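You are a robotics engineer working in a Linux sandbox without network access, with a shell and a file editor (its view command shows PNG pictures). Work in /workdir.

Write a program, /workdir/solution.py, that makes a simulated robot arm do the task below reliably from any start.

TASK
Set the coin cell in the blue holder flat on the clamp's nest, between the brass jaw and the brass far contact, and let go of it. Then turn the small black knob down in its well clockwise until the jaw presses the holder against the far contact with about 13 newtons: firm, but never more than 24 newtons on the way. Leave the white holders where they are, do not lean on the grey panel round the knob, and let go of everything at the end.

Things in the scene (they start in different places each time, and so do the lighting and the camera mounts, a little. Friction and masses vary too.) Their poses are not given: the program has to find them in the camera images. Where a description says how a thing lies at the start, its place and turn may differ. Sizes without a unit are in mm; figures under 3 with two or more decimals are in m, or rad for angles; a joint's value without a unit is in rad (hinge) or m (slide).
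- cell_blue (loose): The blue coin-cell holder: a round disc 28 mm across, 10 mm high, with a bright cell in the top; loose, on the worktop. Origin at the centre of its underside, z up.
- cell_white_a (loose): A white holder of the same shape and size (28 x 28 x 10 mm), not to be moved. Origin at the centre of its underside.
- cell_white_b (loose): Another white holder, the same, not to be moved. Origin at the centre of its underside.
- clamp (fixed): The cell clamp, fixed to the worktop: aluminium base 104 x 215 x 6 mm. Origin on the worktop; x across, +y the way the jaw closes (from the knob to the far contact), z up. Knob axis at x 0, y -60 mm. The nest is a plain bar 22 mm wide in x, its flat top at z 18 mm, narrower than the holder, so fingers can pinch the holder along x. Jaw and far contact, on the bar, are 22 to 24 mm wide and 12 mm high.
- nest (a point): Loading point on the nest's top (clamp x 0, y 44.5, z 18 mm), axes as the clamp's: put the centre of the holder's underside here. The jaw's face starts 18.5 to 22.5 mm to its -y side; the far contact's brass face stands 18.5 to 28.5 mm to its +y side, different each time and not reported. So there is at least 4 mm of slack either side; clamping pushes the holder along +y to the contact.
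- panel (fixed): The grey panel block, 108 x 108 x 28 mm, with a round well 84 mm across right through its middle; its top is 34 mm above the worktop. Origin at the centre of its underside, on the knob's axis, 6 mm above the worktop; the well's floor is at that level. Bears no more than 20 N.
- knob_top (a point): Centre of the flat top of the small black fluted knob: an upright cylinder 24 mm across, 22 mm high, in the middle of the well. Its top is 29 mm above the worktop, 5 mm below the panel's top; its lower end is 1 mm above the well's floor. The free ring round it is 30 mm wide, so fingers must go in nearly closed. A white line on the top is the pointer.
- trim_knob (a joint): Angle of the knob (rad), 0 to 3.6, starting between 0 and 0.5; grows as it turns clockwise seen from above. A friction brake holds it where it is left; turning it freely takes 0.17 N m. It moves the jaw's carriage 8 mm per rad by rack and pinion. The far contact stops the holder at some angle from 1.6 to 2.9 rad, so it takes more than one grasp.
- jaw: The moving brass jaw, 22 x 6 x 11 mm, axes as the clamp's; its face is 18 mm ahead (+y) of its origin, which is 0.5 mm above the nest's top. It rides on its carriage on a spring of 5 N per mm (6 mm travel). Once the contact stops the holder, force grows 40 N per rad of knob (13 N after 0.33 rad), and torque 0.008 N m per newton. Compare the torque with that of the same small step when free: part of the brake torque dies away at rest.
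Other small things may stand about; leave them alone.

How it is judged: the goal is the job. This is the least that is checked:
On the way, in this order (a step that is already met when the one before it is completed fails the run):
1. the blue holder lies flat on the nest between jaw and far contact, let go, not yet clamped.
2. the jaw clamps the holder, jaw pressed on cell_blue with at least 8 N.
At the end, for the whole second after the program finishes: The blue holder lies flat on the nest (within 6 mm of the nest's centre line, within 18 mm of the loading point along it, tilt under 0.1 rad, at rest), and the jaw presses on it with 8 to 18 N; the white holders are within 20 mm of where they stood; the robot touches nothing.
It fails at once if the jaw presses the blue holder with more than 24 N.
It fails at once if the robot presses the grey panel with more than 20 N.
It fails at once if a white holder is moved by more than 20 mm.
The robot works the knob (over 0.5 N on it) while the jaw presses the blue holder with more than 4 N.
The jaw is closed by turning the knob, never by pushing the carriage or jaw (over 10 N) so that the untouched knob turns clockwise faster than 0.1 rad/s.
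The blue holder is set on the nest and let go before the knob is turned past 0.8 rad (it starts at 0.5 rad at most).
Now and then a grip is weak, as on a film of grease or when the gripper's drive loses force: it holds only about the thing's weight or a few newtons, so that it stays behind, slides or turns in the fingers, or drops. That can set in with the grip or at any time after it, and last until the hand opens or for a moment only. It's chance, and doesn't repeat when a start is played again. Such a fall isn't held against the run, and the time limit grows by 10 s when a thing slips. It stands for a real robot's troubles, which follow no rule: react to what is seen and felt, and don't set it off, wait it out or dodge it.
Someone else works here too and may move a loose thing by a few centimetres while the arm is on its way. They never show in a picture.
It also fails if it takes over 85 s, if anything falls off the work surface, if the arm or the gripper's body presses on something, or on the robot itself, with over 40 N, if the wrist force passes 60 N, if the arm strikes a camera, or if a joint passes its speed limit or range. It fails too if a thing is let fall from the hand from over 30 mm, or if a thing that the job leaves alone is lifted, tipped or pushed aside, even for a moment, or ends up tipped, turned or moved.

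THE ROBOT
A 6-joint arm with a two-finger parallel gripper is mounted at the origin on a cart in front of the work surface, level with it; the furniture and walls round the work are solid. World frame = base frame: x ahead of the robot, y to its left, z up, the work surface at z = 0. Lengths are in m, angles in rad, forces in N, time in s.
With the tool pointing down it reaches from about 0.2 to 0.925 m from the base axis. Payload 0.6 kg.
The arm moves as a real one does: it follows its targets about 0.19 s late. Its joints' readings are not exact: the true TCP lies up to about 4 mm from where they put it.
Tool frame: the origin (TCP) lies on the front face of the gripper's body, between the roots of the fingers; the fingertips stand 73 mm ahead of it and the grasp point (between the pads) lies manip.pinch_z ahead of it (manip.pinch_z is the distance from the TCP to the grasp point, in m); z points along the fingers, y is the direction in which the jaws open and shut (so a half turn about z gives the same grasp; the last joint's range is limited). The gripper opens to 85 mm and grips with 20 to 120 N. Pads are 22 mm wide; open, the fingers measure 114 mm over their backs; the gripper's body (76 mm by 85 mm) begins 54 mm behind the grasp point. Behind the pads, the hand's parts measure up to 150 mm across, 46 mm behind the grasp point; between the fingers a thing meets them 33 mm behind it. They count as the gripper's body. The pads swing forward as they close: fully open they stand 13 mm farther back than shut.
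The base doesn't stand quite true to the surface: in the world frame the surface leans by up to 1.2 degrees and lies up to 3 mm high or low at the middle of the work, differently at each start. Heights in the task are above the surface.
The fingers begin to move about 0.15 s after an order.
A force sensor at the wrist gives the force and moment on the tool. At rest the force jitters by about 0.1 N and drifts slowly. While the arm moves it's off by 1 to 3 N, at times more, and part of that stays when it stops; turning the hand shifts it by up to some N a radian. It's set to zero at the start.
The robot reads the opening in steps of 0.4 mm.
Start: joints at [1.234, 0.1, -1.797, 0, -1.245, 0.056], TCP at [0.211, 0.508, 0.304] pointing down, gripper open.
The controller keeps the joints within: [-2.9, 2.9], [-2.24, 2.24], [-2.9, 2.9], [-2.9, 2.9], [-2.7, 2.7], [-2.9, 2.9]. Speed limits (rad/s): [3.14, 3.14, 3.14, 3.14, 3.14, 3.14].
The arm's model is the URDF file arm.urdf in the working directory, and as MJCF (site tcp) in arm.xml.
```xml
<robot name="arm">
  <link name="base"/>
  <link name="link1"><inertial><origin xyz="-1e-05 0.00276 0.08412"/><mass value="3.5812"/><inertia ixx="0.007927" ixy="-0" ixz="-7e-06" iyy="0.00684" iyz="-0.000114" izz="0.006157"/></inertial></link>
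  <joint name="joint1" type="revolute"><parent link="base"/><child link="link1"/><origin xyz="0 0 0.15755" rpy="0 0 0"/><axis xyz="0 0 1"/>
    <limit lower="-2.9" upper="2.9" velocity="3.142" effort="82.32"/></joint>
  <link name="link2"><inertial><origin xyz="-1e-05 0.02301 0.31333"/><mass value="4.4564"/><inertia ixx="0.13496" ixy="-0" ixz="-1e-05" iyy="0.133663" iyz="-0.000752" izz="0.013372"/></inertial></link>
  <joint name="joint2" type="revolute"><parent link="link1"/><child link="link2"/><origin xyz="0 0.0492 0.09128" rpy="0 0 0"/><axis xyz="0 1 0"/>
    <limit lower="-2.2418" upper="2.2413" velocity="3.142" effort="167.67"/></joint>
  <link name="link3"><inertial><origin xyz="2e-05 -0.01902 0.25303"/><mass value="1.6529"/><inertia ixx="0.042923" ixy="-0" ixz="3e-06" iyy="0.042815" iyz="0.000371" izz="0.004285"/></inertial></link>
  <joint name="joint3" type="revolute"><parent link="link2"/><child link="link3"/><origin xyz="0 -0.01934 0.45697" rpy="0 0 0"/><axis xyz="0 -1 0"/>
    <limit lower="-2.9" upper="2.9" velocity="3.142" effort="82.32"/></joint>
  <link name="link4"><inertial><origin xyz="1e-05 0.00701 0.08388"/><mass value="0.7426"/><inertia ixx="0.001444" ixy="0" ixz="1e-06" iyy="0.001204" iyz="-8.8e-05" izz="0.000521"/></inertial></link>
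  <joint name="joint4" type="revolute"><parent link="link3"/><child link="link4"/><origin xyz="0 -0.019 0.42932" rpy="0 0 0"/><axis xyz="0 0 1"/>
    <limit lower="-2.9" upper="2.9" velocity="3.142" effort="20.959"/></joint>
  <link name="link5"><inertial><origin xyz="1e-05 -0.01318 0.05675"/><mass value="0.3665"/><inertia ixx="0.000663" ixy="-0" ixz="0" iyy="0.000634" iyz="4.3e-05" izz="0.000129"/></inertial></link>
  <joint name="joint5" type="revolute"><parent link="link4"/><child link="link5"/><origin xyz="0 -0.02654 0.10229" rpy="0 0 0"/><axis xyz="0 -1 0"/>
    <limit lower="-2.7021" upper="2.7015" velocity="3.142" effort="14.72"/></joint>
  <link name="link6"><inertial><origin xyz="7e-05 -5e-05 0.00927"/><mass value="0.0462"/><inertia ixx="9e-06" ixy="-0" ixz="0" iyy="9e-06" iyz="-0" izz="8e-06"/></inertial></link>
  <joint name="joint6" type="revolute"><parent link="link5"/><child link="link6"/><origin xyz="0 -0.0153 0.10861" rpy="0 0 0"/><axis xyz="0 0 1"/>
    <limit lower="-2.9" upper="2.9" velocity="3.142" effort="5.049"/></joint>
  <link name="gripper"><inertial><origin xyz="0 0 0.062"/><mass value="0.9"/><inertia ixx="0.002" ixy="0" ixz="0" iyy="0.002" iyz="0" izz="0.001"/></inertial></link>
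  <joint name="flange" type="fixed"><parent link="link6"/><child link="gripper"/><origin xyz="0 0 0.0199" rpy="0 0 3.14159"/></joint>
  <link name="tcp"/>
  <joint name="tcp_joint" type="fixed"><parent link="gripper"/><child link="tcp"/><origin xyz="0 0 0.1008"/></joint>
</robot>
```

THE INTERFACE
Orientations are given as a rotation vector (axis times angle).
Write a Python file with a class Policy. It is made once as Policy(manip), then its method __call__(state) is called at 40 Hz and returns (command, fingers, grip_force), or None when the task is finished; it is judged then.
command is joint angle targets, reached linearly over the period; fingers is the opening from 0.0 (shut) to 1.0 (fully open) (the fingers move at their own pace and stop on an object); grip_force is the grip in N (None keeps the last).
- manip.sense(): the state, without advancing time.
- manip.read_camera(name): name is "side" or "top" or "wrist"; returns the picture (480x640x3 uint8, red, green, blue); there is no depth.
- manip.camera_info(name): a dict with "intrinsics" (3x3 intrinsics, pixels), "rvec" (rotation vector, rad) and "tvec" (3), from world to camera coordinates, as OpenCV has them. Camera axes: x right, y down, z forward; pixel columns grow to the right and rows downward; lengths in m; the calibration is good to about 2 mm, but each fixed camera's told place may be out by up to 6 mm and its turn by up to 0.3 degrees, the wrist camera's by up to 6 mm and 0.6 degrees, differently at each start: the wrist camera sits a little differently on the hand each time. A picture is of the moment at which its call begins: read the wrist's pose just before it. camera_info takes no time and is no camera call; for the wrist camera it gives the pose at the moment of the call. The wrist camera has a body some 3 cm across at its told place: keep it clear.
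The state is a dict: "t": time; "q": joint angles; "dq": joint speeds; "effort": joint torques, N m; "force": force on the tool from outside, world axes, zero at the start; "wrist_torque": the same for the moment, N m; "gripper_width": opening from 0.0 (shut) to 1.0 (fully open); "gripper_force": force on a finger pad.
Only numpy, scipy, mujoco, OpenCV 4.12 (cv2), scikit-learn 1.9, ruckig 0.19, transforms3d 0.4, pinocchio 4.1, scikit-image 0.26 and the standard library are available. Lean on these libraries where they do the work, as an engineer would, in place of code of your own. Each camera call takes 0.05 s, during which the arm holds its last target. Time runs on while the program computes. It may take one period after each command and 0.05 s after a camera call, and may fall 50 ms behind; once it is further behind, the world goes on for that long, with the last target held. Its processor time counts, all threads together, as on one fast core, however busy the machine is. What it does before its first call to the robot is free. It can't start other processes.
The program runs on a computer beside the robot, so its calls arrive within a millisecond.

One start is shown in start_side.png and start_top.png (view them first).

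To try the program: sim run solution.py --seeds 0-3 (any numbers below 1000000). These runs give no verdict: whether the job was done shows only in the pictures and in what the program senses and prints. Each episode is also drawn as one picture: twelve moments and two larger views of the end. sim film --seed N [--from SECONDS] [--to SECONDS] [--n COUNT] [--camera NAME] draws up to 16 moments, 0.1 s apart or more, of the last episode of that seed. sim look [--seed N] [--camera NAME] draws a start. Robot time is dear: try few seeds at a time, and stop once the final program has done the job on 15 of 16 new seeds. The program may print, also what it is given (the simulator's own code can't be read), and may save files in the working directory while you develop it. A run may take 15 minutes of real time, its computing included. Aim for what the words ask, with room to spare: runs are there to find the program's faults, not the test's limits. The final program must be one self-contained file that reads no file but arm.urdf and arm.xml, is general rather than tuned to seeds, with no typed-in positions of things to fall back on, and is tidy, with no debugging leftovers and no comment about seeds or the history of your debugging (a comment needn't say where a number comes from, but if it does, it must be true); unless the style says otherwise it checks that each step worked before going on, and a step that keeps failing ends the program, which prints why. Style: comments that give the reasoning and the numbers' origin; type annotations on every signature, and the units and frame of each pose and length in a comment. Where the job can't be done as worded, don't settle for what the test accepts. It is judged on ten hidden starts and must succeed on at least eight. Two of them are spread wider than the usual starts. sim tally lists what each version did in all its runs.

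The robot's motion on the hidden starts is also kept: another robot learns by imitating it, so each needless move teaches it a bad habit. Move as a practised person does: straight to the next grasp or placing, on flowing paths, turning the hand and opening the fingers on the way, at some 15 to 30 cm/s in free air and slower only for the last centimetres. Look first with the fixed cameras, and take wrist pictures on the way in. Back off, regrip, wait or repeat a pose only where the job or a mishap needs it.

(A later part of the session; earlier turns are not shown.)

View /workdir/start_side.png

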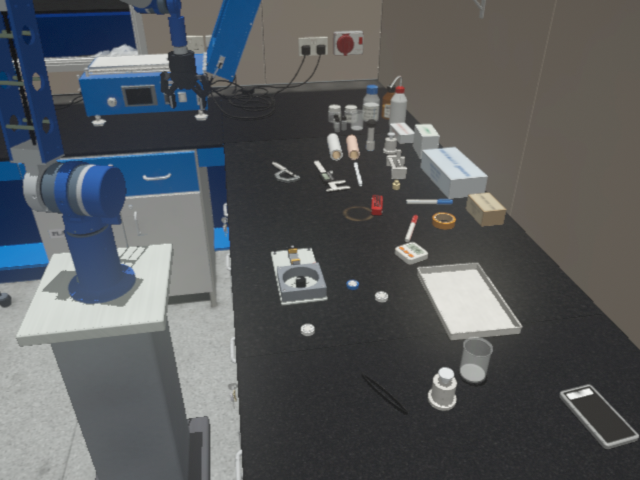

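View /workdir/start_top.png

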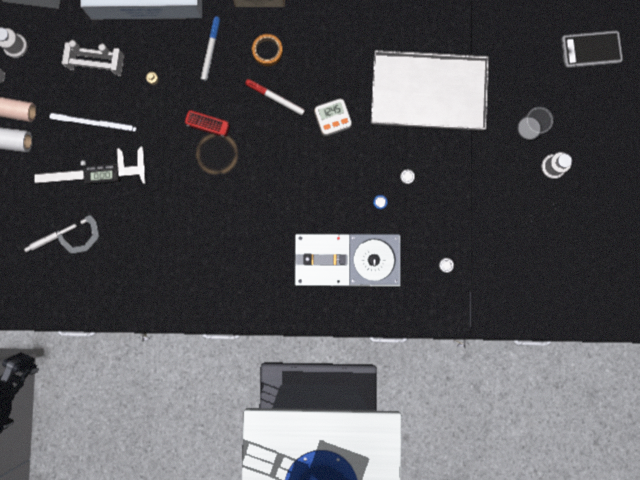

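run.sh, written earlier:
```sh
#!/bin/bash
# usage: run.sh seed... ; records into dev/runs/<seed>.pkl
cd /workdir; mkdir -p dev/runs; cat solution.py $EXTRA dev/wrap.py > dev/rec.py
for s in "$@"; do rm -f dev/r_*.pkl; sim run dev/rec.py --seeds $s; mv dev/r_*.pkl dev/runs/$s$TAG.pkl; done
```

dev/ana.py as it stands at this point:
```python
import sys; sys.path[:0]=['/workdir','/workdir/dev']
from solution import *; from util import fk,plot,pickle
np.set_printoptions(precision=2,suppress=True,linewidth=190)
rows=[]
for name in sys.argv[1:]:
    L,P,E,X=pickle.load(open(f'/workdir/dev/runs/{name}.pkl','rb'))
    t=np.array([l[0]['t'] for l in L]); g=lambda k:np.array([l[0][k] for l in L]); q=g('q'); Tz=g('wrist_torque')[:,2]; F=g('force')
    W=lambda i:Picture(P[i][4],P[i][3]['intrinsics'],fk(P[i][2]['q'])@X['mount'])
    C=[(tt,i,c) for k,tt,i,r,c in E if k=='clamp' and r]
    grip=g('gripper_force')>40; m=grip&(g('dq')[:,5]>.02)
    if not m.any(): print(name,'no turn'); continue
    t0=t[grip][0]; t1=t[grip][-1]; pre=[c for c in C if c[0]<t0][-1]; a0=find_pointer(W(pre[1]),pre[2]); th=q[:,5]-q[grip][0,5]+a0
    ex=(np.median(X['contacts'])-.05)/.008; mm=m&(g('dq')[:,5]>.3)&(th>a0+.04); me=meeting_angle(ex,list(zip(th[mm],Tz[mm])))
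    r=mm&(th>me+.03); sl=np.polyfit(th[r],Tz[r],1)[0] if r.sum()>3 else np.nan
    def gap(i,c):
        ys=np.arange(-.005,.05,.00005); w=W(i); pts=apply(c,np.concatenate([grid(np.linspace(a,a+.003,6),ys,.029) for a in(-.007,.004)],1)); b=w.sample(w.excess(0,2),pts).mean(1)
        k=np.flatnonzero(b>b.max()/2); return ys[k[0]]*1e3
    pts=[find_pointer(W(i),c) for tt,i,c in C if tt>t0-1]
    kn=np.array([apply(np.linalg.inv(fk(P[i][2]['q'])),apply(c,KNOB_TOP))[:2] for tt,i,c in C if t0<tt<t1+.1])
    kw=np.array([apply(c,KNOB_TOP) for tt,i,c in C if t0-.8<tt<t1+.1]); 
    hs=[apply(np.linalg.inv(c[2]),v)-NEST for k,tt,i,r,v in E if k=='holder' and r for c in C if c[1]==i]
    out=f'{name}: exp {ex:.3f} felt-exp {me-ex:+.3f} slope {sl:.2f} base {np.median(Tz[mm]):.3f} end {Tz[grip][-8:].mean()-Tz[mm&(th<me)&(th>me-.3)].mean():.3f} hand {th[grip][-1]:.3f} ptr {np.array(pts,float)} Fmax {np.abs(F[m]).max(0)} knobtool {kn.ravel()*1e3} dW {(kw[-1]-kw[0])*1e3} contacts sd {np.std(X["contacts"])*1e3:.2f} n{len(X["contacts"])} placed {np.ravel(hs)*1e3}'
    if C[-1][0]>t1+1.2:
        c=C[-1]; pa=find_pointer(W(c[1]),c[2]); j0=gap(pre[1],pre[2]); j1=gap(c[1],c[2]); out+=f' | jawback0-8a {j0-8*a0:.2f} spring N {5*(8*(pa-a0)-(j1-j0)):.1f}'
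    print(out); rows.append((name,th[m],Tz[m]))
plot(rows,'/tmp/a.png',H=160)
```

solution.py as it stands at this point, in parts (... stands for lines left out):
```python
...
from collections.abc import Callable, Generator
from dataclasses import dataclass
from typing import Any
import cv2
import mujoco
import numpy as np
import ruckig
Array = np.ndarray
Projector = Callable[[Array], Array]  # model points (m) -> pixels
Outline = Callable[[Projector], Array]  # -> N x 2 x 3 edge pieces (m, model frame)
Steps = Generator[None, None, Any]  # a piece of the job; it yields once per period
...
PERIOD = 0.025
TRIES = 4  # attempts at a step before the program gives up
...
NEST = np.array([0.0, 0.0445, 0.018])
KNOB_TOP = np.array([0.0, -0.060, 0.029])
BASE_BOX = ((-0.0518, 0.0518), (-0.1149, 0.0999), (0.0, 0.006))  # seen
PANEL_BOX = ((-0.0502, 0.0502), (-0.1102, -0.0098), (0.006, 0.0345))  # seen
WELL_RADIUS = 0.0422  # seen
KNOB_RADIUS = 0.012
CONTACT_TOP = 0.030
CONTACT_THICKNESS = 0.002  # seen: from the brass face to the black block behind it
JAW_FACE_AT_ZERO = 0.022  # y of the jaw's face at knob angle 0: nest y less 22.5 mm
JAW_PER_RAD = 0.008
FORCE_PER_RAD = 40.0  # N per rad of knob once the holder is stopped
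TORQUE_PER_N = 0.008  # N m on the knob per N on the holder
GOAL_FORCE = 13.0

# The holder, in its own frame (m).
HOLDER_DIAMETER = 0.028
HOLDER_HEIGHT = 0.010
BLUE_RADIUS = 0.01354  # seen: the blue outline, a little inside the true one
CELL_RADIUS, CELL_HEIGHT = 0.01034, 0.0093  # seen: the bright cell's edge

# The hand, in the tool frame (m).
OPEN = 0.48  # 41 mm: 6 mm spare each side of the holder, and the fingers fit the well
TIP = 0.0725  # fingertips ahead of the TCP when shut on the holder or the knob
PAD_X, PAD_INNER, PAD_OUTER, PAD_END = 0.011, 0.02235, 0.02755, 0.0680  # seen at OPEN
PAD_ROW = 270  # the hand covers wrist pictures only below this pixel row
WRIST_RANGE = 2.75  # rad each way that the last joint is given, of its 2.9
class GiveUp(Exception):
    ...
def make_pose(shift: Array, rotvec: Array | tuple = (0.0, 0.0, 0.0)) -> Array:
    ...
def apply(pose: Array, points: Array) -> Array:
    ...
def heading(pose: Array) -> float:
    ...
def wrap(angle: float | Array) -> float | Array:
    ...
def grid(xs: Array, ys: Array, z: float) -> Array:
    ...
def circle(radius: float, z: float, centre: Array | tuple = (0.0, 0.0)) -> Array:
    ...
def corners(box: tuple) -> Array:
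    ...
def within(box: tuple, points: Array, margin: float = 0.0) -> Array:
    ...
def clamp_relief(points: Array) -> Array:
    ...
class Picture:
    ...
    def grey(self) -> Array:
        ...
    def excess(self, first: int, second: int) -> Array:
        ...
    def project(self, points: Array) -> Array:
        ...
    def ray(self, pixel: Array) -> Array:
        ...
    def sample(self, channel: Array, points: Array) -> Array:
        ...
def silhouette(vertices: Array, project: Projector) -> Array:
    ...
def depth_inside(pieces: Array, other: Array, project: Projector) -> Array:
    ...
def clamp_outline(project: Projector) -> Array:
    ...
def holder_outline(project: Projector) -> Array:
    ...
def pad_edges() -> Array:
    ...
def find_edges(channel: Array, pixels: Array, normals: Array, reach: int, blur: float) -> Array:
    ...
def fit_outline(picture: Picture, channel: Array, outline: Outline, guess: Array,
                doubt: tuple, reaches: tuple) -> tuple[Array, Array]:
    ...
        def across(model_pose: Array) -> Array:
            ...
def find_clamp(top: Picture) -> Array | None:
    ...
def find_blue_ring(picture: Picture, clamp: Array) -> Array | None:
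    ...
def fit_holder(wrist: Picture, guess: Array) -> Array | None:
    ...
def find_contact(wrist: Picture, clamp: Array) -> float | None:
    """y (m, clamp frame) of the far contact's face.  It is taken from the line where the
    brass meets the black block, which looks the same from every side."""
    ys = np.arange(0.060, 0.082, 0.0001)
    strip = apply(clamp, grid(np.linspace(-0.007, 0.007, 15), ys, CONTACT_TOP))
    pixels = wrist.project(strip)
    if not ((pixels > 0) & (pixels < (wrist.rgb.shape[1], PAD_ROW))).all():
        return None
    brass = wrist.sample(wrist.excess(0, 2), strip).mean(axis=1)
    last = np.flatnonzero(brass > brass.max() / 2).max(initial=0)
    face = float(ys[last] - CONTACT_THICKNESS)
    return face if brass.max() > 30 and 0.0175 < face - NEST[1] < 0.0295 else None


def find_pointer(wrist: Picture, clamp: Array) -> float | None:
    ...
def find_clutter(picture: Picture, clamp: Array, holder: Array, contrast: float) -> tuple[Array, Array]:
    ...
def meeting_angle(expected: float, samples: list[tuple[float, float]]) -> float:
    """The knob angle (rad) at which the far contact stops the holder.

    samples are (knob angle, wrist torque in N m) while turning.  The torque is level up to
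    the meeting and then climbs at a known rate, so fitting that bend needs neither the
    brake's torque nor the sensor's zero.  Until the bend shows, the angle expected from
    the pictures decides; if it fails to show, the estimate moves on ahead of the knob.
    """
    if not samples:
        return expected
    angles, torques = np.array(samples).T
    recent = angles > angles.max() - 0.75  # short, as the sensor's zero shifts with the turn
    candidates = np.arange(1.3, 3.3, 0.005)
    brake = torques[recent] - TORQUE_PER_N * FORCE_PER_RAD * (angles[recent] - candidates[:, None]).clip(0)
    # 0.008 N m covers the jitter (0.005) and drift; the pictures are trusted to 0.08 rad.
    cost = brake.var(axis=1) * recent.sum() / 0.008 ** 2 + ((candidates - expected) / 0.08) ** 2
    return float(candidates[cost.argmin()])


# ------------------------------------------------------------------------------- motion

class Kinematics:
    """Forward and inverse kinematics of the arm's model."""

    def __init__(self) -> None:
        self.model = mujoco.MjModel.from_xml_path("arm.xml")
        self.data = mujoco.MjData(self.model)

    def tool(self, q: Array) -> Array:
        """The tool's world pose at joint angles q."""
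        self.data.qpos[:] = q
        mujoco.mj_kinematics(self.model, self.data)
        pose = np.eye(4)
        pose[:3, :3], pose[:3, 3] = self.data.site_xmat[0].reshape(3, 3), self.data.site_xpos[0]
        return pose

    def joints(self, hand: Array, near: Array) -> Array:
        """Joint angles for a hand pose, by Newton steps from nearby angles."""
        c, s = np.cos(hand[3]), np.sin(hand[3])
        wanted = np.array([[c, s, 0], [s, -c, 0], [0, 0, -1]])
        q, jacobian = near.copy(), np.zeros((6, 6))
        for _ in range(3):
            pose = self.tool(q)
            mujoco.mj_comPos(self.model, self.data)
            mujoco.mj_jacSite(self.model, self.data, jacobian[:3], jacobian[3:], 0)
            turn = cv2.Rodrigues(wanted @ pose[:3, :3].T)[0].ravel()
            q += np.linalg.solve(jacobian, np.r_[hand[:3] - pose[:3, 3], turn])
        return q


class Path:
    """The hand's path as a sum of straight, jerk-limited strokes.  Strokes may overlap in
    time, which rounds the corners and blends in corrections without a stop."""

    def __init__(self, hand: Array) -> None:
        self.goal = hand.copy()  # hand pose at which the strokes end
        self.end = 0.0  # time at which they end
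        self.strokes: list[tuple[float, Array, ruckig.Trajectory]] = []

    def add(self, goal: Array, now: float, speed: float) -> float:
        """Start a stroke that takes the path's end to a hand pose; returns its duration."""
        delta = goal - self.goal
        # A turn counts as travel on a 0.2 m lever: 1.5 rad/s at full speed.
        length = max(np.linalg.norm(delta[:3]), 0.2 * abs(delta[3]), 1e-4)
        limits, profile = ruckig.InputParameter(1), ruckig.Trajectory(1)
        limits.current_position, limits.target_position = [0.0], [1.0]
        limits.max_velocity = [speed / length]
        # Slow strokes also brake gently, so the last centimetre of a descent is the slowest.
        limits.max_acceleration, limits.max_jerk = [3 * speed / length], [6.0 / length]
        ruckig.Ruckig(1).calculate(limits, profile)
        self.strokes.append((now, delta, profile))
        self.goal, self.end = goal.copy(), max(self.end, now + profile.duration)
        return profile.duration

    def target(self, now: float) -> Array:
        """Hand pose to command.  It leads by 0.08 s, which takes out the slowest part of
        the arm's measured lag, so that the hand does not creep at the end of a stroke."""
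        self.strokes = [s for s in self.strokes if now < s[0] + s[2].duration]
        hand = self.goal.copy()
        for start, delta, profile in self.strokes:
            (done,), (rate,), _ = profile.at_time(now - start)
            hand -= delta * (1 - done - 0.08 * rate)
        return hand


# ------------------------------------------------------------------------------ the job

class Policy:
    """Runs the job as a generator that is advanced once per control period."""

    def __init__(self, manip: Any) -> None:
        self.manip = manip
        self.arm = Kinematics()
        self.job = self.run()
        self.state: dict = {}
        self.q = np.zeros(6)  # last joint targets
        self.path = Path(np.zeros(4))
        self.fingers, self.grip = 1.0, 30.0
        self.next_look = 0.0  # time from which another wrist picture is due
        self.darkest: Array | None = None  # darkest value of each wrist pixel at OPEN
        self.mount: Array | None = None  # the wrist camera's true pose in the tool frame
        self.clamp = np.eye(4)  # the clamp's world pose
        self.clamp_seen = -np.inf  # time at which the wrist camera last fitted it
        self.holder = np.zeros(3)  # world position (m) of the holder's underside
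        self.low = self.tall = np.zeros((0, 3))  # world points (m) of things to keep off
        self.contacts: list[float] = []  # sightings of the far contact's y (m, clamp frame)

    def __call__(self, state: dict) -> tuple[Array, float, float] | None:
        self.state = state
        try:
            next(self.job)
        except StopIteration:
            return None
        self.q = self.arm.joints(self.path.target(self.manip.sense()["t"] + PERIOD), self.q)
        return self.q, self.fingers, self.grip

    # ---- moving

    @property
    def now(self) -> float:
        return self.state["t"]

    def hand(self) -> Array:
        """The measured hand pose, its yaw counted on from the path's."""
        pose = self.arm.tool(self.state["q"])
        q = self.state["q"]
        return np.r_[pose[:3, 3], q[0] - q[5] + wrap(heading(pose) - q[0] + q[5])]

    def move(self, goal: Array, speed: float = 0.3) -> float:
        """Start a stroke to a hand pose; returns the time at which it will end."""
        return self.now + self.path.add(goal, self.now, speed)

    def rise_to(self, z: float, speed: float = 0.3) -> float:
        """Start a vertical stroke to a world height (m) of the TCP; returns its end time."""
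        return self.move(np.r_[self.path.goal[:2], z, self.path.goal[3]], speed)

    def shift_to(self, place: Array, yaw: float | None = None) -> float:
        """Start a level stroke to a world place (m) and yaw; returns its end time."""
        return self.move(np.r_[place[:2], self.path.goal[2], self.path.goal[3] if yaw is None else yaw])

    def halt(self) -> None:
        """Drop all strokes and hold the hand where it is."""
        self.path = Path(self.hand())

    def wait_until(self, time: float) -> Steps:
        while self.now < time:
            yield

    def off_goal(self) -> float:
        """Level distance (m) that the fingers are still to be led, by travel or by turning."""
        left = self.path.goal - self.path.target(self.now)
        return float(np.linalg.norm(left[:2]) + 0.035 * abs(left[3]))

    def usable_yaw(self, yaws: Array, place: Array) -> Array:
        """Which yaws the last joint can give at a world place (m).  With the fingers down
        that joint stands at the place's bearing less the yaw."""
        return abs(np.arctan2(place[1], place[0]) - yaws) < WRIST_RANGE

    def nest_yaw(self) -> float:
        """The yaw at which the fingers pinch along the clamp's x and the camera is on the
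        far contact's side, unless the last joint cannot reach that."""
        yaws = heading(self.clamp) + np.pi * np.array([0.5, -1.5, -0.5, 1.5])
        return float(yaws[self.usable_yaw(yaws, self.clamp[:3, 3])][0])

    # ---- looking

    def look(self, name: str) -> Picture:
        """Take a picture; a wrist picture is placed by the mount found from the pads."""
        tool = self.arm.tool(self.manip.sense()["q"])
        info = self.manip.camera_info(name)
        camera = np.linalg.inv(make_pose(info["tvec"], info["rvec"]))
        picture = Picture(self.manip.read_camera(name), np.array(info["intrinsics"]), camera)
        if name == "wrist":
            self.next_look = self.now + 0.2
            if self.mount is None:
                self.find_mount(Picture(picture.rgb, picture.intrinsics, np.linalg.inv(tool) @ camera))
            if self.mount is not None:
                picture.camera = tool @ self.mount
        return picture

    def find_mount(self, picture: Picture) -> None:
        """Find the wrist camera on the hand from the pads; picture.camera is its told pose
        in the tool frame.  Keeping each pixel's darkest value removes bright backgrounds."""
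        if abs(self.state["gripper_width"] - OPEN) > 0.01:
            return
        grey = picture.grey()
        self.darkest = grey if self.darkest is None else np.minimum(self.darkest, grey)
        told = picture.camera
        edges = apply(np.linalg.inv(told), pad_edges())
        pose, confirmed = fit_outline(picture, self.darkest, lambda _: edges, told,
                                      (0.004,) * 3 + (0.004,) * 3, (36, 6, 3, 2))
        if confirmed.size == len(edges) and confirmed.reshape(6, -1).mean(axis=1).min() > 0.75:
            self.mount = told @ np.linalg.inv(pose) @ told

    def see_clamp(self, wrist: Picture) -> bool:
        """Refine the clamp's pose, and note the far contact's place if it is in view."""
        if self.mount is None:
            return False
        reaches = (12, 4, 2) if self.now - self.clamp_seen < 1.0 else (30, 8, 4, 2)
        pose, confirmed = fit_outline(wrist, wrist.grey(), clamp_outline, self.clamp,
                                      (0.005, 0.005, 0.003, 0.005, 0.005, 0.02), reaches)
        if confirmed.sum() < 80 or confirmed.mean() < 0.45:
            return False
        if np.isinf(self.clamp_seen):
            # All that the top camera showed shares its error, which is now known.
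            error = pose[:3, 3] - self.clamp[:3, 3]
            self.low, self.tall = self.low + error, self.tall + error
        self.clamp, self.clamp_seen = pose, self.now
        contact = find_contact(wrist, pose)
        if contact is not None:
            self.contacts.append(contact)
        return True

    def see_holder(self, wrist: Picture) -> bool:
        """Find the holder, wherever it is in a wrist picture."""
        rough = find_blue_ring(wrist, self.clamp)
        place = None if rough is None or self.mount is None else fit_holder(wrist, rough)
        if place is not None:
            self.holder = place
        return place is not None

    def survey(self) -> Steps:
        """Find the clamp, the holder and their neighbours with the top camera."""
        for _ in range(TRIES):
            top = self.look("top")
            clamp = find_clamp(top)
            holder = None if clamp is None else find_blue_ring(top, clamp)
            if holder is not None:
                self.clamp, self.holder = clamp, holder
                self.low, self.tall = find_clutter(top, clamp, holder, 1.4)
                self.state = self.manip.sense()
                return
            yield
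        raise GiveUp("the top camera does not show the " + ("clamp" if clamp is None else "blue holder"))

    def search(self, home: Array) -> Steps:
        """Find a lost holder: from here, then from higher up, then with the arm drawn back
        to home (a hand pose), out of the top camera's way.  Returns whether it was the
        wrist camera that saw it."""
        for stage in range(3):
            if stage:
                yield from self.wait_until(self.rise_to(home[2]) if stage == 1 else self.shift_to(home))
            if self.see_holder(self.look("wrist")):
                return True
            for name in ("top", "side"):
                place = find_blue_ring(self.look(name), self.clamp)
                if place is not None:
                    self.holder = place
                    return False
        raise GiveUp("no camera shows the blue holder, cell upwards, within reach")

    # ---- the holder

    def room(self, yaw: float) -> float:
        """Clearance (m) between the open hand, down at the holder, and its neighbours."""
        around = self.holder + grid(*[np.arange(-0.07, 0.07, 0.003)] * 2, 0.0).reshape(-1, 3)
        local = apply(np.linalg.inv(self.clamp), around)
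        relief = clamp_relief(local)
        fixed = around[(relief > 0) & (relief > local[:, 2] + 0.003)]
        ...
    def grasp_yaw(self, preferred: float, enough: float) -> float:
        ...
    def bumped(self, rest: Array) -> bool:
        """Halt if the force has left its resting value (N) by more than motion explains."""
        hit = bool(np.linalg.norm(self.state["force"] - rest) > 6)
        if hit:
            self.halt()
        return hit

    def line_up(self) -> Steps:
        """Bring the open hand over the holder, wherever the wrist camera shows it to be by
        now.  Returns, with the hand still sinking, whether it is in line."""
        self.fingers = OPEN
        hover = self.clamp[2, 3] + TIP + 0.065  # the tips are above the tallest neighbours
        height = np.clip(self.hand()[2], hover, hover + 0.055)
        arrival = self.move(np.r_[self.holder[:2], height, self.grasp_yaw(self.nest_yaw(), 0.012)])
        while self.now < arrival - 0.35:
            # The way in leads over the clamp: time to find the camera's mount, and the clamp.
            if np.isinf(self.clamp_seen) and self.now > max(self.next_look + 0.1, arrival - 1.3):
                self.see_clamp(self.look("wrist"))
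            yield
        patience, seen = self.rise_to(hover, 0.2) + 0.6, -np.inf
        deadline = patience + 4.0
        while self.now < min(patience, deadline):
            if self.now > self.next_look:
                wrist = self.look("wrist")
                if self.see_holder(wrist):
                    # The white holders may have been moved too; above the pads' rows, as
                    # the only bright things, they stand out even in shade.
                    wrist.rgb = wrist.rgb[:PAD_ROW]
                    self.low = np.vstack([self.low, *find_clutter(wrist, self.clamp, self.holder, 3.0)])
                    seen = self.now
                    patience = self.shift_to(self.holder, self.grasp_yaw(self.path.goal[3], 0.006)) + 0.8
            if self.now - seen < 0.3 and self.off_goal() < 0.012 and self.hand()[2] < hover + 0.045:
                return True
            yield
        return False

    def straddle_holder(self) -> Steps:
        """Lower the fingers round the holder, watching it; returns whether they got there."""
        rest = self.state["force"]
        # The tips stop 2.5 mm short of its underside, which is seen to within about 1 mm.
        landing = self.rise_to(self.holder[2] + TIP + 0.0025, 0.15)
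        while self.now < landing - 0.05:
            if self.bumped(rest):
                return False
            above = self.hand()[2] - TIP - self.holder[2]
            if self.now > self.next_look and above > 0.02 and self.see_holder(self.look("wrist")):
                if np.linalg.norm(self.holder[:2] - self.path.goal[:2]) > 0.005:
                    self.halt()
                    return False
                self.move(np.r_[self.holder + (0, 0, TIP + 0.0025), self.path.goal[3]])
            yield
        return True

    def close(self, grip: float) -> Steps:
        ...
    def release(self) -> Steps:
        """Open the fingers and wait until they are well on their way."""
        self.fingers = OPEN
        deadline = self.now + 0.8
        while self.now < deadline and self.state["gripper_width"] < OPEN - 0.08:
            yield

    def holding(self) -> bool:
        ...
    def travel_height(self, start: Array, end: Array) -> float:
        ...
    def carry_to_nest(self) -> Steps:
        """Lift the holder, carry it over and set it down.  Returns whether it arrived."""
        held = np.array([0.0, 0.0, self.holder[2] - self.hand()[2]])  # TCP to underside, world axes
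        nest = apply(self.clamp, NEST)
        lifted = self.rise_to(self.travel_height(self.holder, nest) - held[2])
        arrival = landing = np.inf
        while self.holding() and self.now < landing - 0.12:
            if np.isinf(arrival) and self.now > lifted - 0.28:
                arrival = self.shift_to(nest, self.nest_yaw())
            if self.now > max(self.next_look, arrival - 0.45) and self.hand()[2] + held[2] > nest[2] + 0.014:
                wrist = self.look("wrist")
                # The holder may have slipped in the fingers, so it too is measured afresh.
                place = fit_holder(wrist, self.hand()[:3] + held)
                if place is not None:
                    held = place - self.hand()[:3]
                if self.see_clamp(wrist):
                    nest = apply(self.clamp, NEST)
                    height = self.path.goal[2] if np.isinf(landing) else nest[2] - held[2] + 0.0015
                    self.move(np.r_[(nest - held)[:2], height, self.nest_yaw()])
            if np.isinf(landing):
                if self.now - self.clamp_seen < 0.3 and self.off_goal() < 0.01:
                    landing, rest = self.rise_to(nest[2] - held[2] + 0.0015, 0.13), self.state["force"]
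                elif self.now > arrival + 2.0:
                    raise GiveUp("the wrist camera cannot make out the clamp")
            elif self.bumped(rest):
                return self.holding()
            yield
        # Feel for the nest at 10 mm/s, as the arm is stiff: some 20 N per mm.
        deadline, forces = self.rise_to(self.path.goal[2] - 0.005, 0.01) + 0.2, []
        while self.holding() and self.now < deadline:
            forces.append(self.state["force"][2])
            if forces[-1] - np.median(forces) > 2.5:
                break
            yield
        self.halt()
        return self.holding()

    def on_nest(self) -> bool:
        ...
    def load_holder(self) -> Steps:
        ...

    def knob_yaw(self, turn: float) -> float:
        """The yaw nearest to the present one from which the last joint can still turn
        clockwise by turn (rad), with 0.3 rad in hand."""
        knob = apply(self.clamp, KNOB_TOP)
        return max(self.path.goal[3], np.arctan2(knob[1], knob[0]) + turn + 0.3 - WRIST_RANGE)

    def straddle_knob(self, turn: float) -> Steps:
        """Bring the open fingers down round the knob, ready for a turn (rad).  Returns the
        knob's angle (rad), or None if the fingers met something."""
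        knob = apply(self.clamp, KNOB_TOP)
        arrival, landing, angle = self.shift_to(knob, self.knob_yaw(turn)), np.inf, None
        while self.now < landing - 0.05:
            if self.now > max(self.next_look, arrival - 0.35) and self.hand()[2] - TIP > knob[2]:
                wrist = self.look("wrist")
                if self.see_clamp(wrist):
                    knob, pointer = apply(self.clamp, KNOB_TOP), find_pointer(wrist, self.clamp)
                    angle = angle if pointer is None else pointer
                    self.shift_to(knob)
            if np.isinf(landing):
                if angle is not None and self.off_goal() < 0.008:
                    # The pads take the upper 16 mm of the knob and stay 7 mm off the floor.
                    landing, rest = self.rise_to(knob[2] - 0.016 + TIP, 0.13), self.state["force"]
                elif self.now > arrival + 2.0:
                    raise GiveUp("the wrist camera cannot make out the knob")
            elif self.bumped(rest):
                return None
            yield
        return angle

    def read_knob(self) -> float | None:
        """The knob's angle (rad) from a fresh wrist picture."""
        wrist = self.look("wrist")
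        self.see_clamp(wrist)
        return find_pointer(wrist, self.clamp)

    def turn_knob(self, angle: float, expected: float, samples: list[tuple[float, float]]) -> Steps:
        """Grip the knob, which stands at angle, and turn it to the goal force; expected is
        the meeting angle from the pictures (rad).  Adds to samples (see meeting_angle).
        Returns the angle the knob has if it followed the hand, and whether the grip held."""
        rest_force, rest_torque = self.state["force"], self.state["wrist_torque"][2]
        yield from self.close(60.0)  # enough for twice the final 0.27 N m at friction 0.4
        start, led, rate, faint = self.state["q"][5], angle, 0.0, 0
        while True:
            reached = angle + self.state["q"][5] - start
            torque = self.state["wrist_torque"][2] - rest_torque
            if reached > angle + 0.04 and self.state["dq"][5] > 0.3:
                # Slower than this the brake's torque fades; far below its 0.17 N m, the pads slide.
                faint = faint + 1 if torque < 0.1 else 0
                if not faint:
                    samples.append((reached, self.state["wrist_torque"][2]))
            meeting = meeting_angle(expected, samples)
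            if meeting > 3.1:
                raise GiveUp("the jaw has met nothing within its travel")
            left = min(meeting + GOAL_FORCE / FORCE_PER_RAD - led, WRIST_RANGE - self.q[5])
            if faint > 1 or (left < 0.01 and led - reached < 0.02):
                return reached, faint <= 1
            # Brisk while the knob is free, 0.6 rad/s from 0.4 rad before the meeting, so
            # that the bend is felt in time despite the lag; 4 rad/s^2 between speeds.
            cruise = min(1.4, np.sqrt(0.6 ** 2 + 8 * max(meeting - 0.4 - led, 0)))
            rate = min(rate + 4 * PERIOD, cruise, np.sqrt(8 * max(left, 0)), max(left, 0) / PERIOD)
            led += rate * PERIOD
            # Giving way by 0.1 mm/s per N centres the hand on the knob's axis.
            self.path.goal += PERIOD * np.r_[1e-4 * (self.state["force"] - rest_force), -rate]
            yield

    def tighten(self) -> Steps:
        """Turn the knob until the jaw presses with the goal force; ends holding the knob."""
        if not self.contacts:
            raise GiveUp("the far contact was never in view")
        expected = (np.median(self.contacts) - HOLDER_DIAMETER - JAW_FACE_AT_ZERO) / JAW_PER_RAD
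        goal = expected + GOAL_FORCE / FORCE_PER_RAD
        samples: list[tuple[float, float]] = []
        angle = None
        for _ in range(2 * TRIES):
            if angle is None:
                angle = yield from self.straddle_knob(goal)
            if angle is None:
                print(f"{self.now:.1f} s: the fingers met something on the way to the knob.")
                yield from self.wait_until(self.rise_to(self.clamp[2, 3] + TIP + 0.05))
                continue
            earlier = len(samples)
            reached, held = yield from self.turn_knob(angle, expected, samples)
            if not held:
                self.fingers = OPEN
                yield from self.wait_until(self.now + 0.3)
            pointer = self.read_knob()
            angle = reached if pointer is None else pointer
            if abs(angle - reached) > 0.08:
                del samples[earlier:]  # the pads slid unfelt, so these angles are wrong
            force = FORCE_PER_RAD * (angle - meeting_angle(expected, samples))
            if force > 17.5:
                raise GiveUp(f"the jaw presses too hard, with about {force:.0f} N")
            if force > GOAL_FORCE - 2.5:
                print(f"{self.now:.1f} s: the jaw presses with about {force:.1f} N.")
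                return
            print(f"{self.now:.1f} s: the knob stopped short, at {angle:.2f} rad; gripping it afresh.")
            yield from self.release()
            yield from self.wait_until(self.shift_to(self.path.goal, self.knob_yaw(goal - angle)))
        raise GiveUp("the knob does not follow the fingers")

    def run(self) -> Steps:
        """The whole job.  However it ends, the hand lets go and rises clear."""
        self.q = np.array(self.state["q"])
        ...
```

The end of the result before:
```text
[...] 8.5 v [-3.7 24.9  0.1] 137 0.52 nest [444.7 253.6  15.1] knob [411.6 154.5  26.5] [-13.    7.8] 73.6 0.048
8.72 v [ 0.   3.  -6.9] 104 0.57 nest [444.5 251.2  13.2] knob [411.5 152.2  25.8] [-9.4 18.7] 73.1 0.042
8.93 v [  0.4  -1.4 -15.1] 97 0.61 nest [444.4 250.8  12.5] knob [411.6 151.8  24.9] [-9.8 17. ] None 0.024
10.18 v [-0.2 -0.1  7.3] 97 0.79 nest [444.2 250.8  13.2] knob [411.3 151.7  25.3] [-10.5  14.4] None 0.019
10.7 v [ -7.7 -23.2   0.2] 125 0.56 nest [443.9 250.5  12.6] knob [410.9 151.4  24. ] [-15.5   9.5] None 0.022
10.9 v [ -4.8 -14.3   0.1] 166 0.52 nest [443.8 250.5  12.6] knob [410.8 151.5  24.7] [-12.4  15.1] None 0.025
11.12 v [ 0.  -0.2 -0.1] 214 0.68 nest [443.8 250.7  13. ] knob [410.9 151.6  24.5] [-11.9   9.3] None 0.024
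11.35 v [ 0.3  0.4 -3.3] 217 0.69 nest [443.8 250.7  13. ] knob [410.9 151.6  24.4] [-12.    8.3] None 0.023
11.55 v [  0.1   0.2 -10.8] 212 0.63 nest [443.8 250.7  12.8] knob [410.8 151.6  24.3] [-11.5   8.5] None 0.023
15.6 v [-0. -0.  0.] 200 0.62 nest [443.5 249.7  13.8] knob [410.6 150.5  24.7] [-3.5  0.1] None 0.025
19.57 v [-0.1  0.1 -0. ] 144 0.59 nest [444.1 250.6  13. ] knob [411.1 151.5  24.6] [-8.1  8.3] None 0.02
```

```bash
cd /workdir; python - <<'E'
s=open('solution.py').read()
def between(a,b,new):
    global s
    i=s.index(a); j=s.index(b,i) if b else len(s); s=s[:i]+new+s[j:]
def rep(a,b):
    global s
    assert a in s,a; s=s.replace(a,b)
rep("CONTACT_THICKNESS = 0.002  # seen: from the brass face to the black block behind it","CONTACT_DEPTH = 0.0016  # black block behind the face; measured against the torque's bend")
rep("CONTACT_THICKNESS","CONTACT_DEPTH")
rep("ys = np.arange(0.060, 0.082, 0.0001)","ys = np.arange(0.062, 0.080, 0.0001)")
rep("(wrist.rgb.shape[1], PAD_ROW)","wrist.rgb.shape[1::-1]")
rep("0.0175 < face - NEST[1] < 0.0295","0.0175 < face - NEST[1] < 0.031")
rep("np.arange(1.3, 3.3, 0.005)","np.arange(1.3, 3.4, 0.005)")
rep("GOAL_FORCE = 13.0\n","""GOAL_FORCE = 13.0
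EARLIEST_MEETING = 1.6  # rad of knob at which the far contact can stop the holder
BRAKE_DRAG = 0.016  # N m per rad/s, measured: the part of the brake that dies away at rest
WIND_UP = 0.02  # rad, measured: how far the knob falls behind the hand that turns it
""")
rep("        self.clamp_seen = -np.inf  # time at which the wrist camera last fitted it\n","        self.clamp_blur = np.inf  # blur (pixels) of the wrist picture it was last fitted in\n")
rep("        self.contacts: list[float] = []  # sightings of the far contact's y (m, clamp frame)\n","        self.contacts: list[tuple[float, float]] = []  # (blur, far contact's y in m, clamp frame)\n")
between("    def halt","    def wait_until",'''    def halt(self) -> None:
        """Drop all strokes and hold the hand where it is, as on touching something."""
        self.path = Path(self.hand())

    def coast(self) -> None:
        """Drop all strokes and let the lagging hand run out to where it was last led."""
        self.path = Path(self.path.target(self.now))

''')
between("    def look","    def find_mount",'''    def look(self, name: str) -> Picture:
        """Take a picture; a wrist picture is placed by the mount found from the pads."""
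        state, info = self.manip.sense(), self.manip.camera_info(name)
        told = np.linalg.inv(make_pose(info["tvec"], info["rvec"]))
        picture = Picture(self.manip.read_camera(name), np.array(info["intrinsics"]), told)
        if name != "wrist":
            return picture
        self.next_look = self.now + 0.2
        tool = self.arm.tool(state["q"])
        if self.mount is None:
            self.find_mount(Picture(picture.rgb, picture.intrinsics, np.linalg.inv(tool) @ told))
        if self.mount is not None:
            # Measured: the exposure takes up to the last 0.02 s, with its middle on average
            # 0.005 s back.  At the working distance that smears 60 pixels per m/s.
            earlier = self.arm.tool(state["q"] - 0.005 * state["dq"])
            picture.camera = earlier @ self.mount
            picture.blur = 60 * float(np.linalg.norm((tool - earlier)[:3, 3] * (1, 1, 0.3))) / 0.005
        return picture

''')
between("    def see_clamp","    def see_holder",'''    def see_clamp(self, wrist: Picture) -> bool:
        """Refine the clamp's pose, and note the far contact's place if it is in view."""
        # The top camera's and the arm's errors add up to 17 mm, or 48 pixels.
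        reaches = (48, 8, 4, 2) if np.isinf(self.clamp_blur) else (14, 4, 2)
        pose, confirmed = fit_outline(wrist, wrist.grey(), clamp_outline, self.clamp,
                                      (0.005, 0.005, 0.003, 0.004, 0.004, 0.02), reaches)
        if confirmed.sum() < 70 or confirmed.mean() < 0.4:  # the hand hides about a third
            return False
        self.clamp, self.clamp_blur = pose, wrist.blur
        contact = find_contact(wrist, pose)
        if contact is not None:
            self.contacts.append((wrist.blur, contact))
        return True

''')
between("    def search","    # ---- the holder",'''    def search(self, home: Array) -> Steps:
        """Find a lost holder: from here, then from ever higher, then with the arm drawn back
        to home (a hand pose), out of the top camera's way.  Returns whether it was the
        wrist camera that saw it."""
        here = self.path.goal
        above = [np.r_[here[:2], max(here[2], z), here[3]] for z in (self.hover_height(), home[2])]
        for viewpoint in (here, *above, home):
            yield from self.wait_until(self.move(viewpoint))
            if self.see_holder(self.look("wrist")):
                return True
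            for name in ("top", "side"):
                place = find_blue_ring(self.look(name), self.clamp)
                if place is not None:
                    self.holder = place
                    return False
            yield
        raise GiveUp("no camera shows the blue holder, cell upwards, within reach")

''')
between("    def line_up","    def straddle_holder",'''    def hover_height(self) -> float:
        """World height (m) of the TCP with the tips above the tallest neighbours (55 mm)."""
        return self.clamp[2, 3] + TIP + 0.068

    def line_up(self) -> Steps:
        """Bring the open hand over the holder, wherever the wrist camera shows it to be by
        now.  Returns, with the hand still sinking, whether it is in line."""
        self.fingers = OPEN
        hover, arrival = self.hover_height(), self.now
        if np.linalg.norm(self.holder[:2] - self.path.goal[:2]) < 0.01:
            hover = min(hover, self.path.goal[2])  # it was left behind right here
        else:
            if self.path.goal[2] < hover:
                yield from self.wait_until(self.rise_to(hover) - 0.15)
            # The camera sees the holder only from nearly above, so the descent comes last.
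            height = min(self.path.goal[2], hover + 0.055)
            arrival = self.move(np.r_[self.holder[:2], height, self.grasp_yaw(self.nest_yaw(), 0.012)])
        while self.now < arrival - 0.3:
            if self.mount is None and self.now > max(self.next_look, arrival - 0.6):
                self.look("wrist")
            yield
        patience, seen = self.rise_to(hover, 0.2) + 0.6, -np.inf
        deadline = patience + 4.0
        while self.now < min(patience, deadline):
            if self.now > self.next_look:
                wrist, before = self.look("wrist"), self.holder
                if self.see_holder(wrist):
                    self.see_neighbours(wrist, self.holder - before)
                    if hover < self.hover_height() and np.linalg.norm(self.holder - before) > 0.015:
                        return False  # too low to go after it
                    seen = self.now
                    patience = self.shift_to(self.holder, self.grasp_yaw(self.path.goal[3], 0.006)) + 0.8
            if self.now - seen < 0.3 and self.off_goal() < 0.012 and self.hand()[2] < hover + 0.045:
                return True
            yield
        return False

''')
rep("    def survey(",'''    def see_neighbours(self, wrist: Picture, correction: Array) -> None:
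        """Bring the holder's neighbours up to date, as they too may have been moved;
        correction (m, world) is what the same picture did to the holder's place."""
        if np.linalg.norm(correction) < 0.013:  # the top camera's error, which they share
            self.low, self.tall = self.low + correction, self.tall + correction
        above_pads = Picture(wrist.rgb[:PAD_ROW], wrist.intrinsics, wrist.camera)
        # Close up, lit worktop is twice as bright as shaded worktop, hence the high contrast.
        self.low = np.vstack([self.low, *find_clutter(above_pads, self.clamp, self.holder, 3.0)])

    def survey(''')
rep("arrival - 0.45) and self.hand()[2] + held[2]","arrival - 0.34) and self.hand()[2] + held[2]")
rep("""                if self.now - self.clamp_seen < 0.3 and self.off_goal() < 0.01:
""","""                # The slack is 4 mm; a picture blurred by under 10 pixels is good to 2 mm.
                if seen and self.clamp_blur < 10 and self.off_goal() < 0.01:
""")
rep("""        arrival = landing = np.inf
""","""        arrival, landing, seen = np.inf, np.inf, False
""")
rep("""                    nest = apply(self.clamp, NEST)
                    height =""","""                    nest, seen = apply(self.clamp, NEST), True
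                    height =""")
rep("""            yield
        # Feel for""","""            yield
        if not self.holding():
            self.coast()
            return False
        # Feel for""")
rep("""            self.fingers = OPEN
            yield from self.wait_until(self.rise_to(max(self.path.goal[2], self.clamp[2, 3] + TIP + 0.07)))
""","""            self.rise_to(max(self.path.goal[2], self.hand()[2] + 0.02))
            yield from self.release()
""")
between("    def straddle_knob","    def run(",'''    def straddle_knob(self, turn: float) -> Steps:
        """Bring the open fingers down round the knob, ready for a turn (rad); returns
        whether they got there.  The clamp is known well enough from the nest to set off."""
        arrival = self.shift_to(apply(self.clamp, KNOB_TOP), self.knob_yaw(turn))
        while self.off_goal() > 0.008:
            yield
        # The pads take the upper 16 mm of the knob and stay 7 mm off the floor.
        rest, landing = self.state["force"], self.rise_to(apply(self.clamp, KNOB_TOP)[2] - 0.016 + TIP, 0.13)
        while self.now < landing - 0.05:
            if self.bumped(rest):
                return False
            if landing - 0.2 > self.now > max(self.next_look, arrival) and self.see_clamp(self.look("wrist")):
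                self.shift_to(apply(self.clamp, KNOB_TOP))
            yield
        return True

    def read_knob(self, otherwise: float) -> float:
        """The knob's angle (rad) from a fresh wrist picture, or otherwise if it is unclear."""
        wrist = self.look("wrist")
        self.see_clamp(wrist)
        angle = find_pointer(wrist, self.clamp)
        return otherwise if angle is None else angle

    def turn_knob(self, angle: float, expected: float, samples: list[tuple[float, float]]) -> Steps:
        """Grip the knob, thought to stand at angle, and turn it to the goal force; expected
        is the meeting angle from the pictures (rad).  Adds to samples (see meeting_angle).
        Returns the angle that the knob has if it followed the hand."""
        # 60 N carries twice the final 0.27 N m even if the pads' friction is only 0.4.
        self.fingers, self.grip = 0.0, 60.0
        yield from self.wait_until(self.now + 0.125)  # the hand settles before the fingers move
        rest_force, rest_torque = self.state["force"], self.state["wrist_torque"][2]
        angle = self.read_knob(angle) - WIND_UP
        yield from self.close(self.grip)
        start, led, rate, faint = self.state["q"][5], angle, 0.0, 0
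        while True:
            reached, speed = angle + self.state["q"][5] - start, self.state["dq"][5]
            torque = self.state["wrist_torque"][2] - BRAKE_DRAG * speed
            if reached > angle + 0.04 and speed > 0.2:
                # Far below the brake's 0.17 N m, the pads are sliding on the knob.
                faint = faint + 1 if torque - rest_torque < 0.1 else 0
                if not faint:
                    samples.append((reached, torque))
            meeting = meeting_angle(expected, samples)
            if meeting > 3.25:  # any later and the goal lies beyond the knob's 3.6 rad
                raise GiveUp("the jaw has met nothing within its travel")
            left = max(min(meeting + GOAL_FORCE / FORCE_PER_RAD - led, WRIST_RANGE - self.q[5]), 0.0)
            if faint > 1 or (left < 0.01 and led - reached < 0.015):
                return led
            # Brisk while the knob is free, 0.6 rad/s from 0.4 rad before the meeting, so
            # that the bend is felt in time despite the lag; 4 rad/s^2 between speeds.
            cruise = min(1.4, np.sqrt(0.6 ** 2 + 8 * max(meeting - 0.4 - led, 0)))
            rate = min(rate + 4 * PERIOD, cruise, np.sqrt(8 * left), left / PERIOD)
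            led += rate * PERIOD
            # Giving way by 0.1 mm/s per N centres the hand on the knob's axis.
            self.path.goal += PERIOD * np.r_[1e-4 * (self.state["force"] - rest_force), -rate]
            yield

    def tighten(self) -> Steps:
        """Turn the knob until the jaw presses with the goal force; ends holding the knob."""
        expected, latest = EARLIEST_MEETING, 3.0  # unseen, the contact is found by feel alone
        if self.contacts:
            face = min(self.contacts)[1]  # from the sharpest picture
            expected = latest = (face - HOLDER_DIAMETER - JAW_FACE_AT_ZERO) / JAW_PER_RAD
        goal = latest + GOAL_FORCE / FORCE_PER_RAD
        for _ in range(TRIES):
            if (yield from self.straddle_knob(goal)):
                break
            print(f"{self.now:.1f} s: the fingers met something on the way to the knob.")
            yield from self.wait_until(self.rise_to(self.hover_height()) + 0.1)
            self.see_clamp(self.look("wrist"))
        else:
            raise GiveUp("the fingers cannot get round the knob")
        samples: list[tuple[float, float]] = []
        angle = 0.5  # the most it can start at, so an unread pointer errs on the light side
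        for _ in range(TRIES + 2):
            earlier = len(samples)
            led = yield from self.turn_knob(angle, expected, samples)
            angle = self.read_knob(samples[-1][0] if len(samples) > earlier else angle)
            if len(samples) > earlier and abs(angle - samples[-1][0]) > 0.1:
                del samples[earlier:]  # the pads slid unfelt, so these angles are wrong
            force = FORCE_PER_RAD * (angle - meeting_angle(expected, samples))
            if force > GOAL_FORCE + 4.5:
                raise GiveUp(f"the jaw presses too hard, with about {force:.0f} N")
            if force > GOAL_FORCE - 2.5:
                print(f"{self.now:.1f} s: the jaw presses with about {force:.1f} N.")
                return
            print(f"{self.now:.1f} s: the knob stopped short, at {angle:.2f} rad; gripping it afresh.")
            yield from self.release()
            yield from self.wait_until(self.shift_to(self.path.goal, self.knob_yaw(goal - angle)))
        raise GiveUp("the knob does not follow the fingers")

''')
rep("            led = yield from self.turn_knob(angle, expected, samples)\n","            yield from self.turn_knob(angle, expected, samples)\n")
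rep("""            if faint > 1 or (left < 0.01 and led - reached < 0.015):
                return led
""","""            if faint > 1:
                self.halt()
                return
            if left < 0.01 and led - reached < 0.015:
                return
""")
rep("""Adds to samples (see meeting_angle).
        Returns the angle that the knob has if it followed the hand.\"\"\"""","""Adds to samples (see meeting_angle).
        Stops early if the pads slide.\"\"\"""")
open('solution.py','w').write(s)
s=open('dev/ana.py').read()
rep("ex=(np.median(X['contacts'])-.05)/.008","ex=(min(X['contacts'])[1]-.05)/.008; Tz=Tz-.016*g('dq')[:,5]")
rep("th=q[:,5]-q[grip][0,5]+a0","th=q[:,5]-q[grip][0,5]+a0-.02")
rep("""contacts sd {np.std(X["contacts"])*1e3:.2f} n{len(X["contacts"])}""","""contacts {np.array(X["contacts"])[:,1]*1e3}""")
rep("    if C[-1][0]>t1+1.2:","""    i=np.flatnonzero((g('gripper_force')>12)&(t<t0-1))[-1]; out+=f' tipOverNest {(fk(q[i])[2,3]-TIP-apply([c for c in C if c[0]>t[i]][0][2],NEST)[2])*1e3:.1f} touchF {F[i-8:i,2].max():.1f}'
    if C[-1][0]>t1+1.2:""")
open('dev/ana.py','w').write(s)
E
EXTRA=dev/after.py dev/run.sh 1 3 4 5; python dev/ana.py 1 3 4 5
```

```text
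seed 1: ran (16.45 s)
  peaks (forces smoothed over 0.04 s; joint_speed as a share of its limit): {'wrist_N': 7.77, 'joint_speed': 0.44}
  printed:
    11.6 s: the jaw presses with about 12.8 N.
    @ 15.10
seed 1 drawn, picture: /workdir/pics/film_8_1.png
1 run
seed 3: ran (18.85 s)
  peaks (forces smoothed over 0.04 s; joint_speed as a share of its limit): {'wrist_N': 5.58, 'joint_speed': 0.44}; upsets: ['cell_blue was moved 25 mm at 2.4 s']
  printed:
    13.7 s: the jaw presses with about 12.7 N.
    @ 17.50
seed 3 drawn, picture: /workdir/pics/film_9_3.png
1 run
seed 4: ran (17.7 s)
  peaks (forces smoothed over 0.04 s; joint_speed as a share of its limit): {'wrist_N': 7.43, 'joint_speed': 0.44}
  printed:
    12.7 s: the jaw presses with about 13.0 N.
    @ 16.35
seed 4 drawn, picture: /workdir/pics/film_10_4.png
1 run
seed 5: ran (16.22 s)
  peaks (forces smoothed over 0.04 s; joint_speed as a share of its limit): {'wrist_N': 7.21, 'joint_speed': 0.44}
  printed:
    11.7 s: the jaw presses with about 12.9 N.
    @ 14.88
seed 5 drawn, picture: /workdir/pics/film_11_5.png
1 run
1: exp 2.375 felt-exp +0.100 slope 0.25 base 0.171 end 0.092 hand 2.796 ptr [0.4  0.38 2.79 2.8 ] Fmax [3.89 2.6  4.19] knobtool [-0.12 -0.41] dW [ 1.02 -0.76 -0.02] contacts [69.2 69.  68.9 69.1] placed [ 0.13  0.32 -0.86] tipOverNest 5.1 touchF 8.2 | jawback0-8a 16.01 spring N 11.2
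3: exp 2.638 felt-exp +0.097 slope 0.26 base 0.173 end 0.093 hand 3.057 ptr [0.2  0.2  3.05 3.02] Fmax [4.24 4.47 3.16] knobtool [-0.16  0.23] dW [ 0.64 -1.06 -0.4 ] contacts [71.  71.1 71.2 71.2] placed [-0.14  0.39 -1.19] tipOverNest 5.2 touchF 5.6 | jawback0-8a 15.75 spring N 7.9
4: exp 2.825 felt-exp +0.025 slope 0.21 base 0.165 end 0.096 hand 3.176 ptr [0.45 0.45 3.18 3.19] Fmax [1.53 4.06 4.04] knobtool [-0.02 -0.37] dW [ 0.22 -1.16 -0.13] contacts [73.4 72.5 72.6 72.6 72.7] placed [ 0.08  0.17 -0.46] tipOverNest 4.7 touchF 8.1 | jawback0-8a 16.49 spring N 12.9
5: exp 1.788 felt-exp +0.062 slope 0.24 base 0.167 end 0.093 hand 2.176 ptr [0.33 0.33 2.18 2.19] Fmax [3.77 4.06 3.87] knobtool [0.11 0.19] dW [ 0.62 -0.87 -0.31] contacts [64.3 64.3 64.4 64.4] placed [ 0.04  0.32 -0.75] tipOverNest 6.5 touchF 6.7 | jawback0-8a 16.63 spring N 14.9
```

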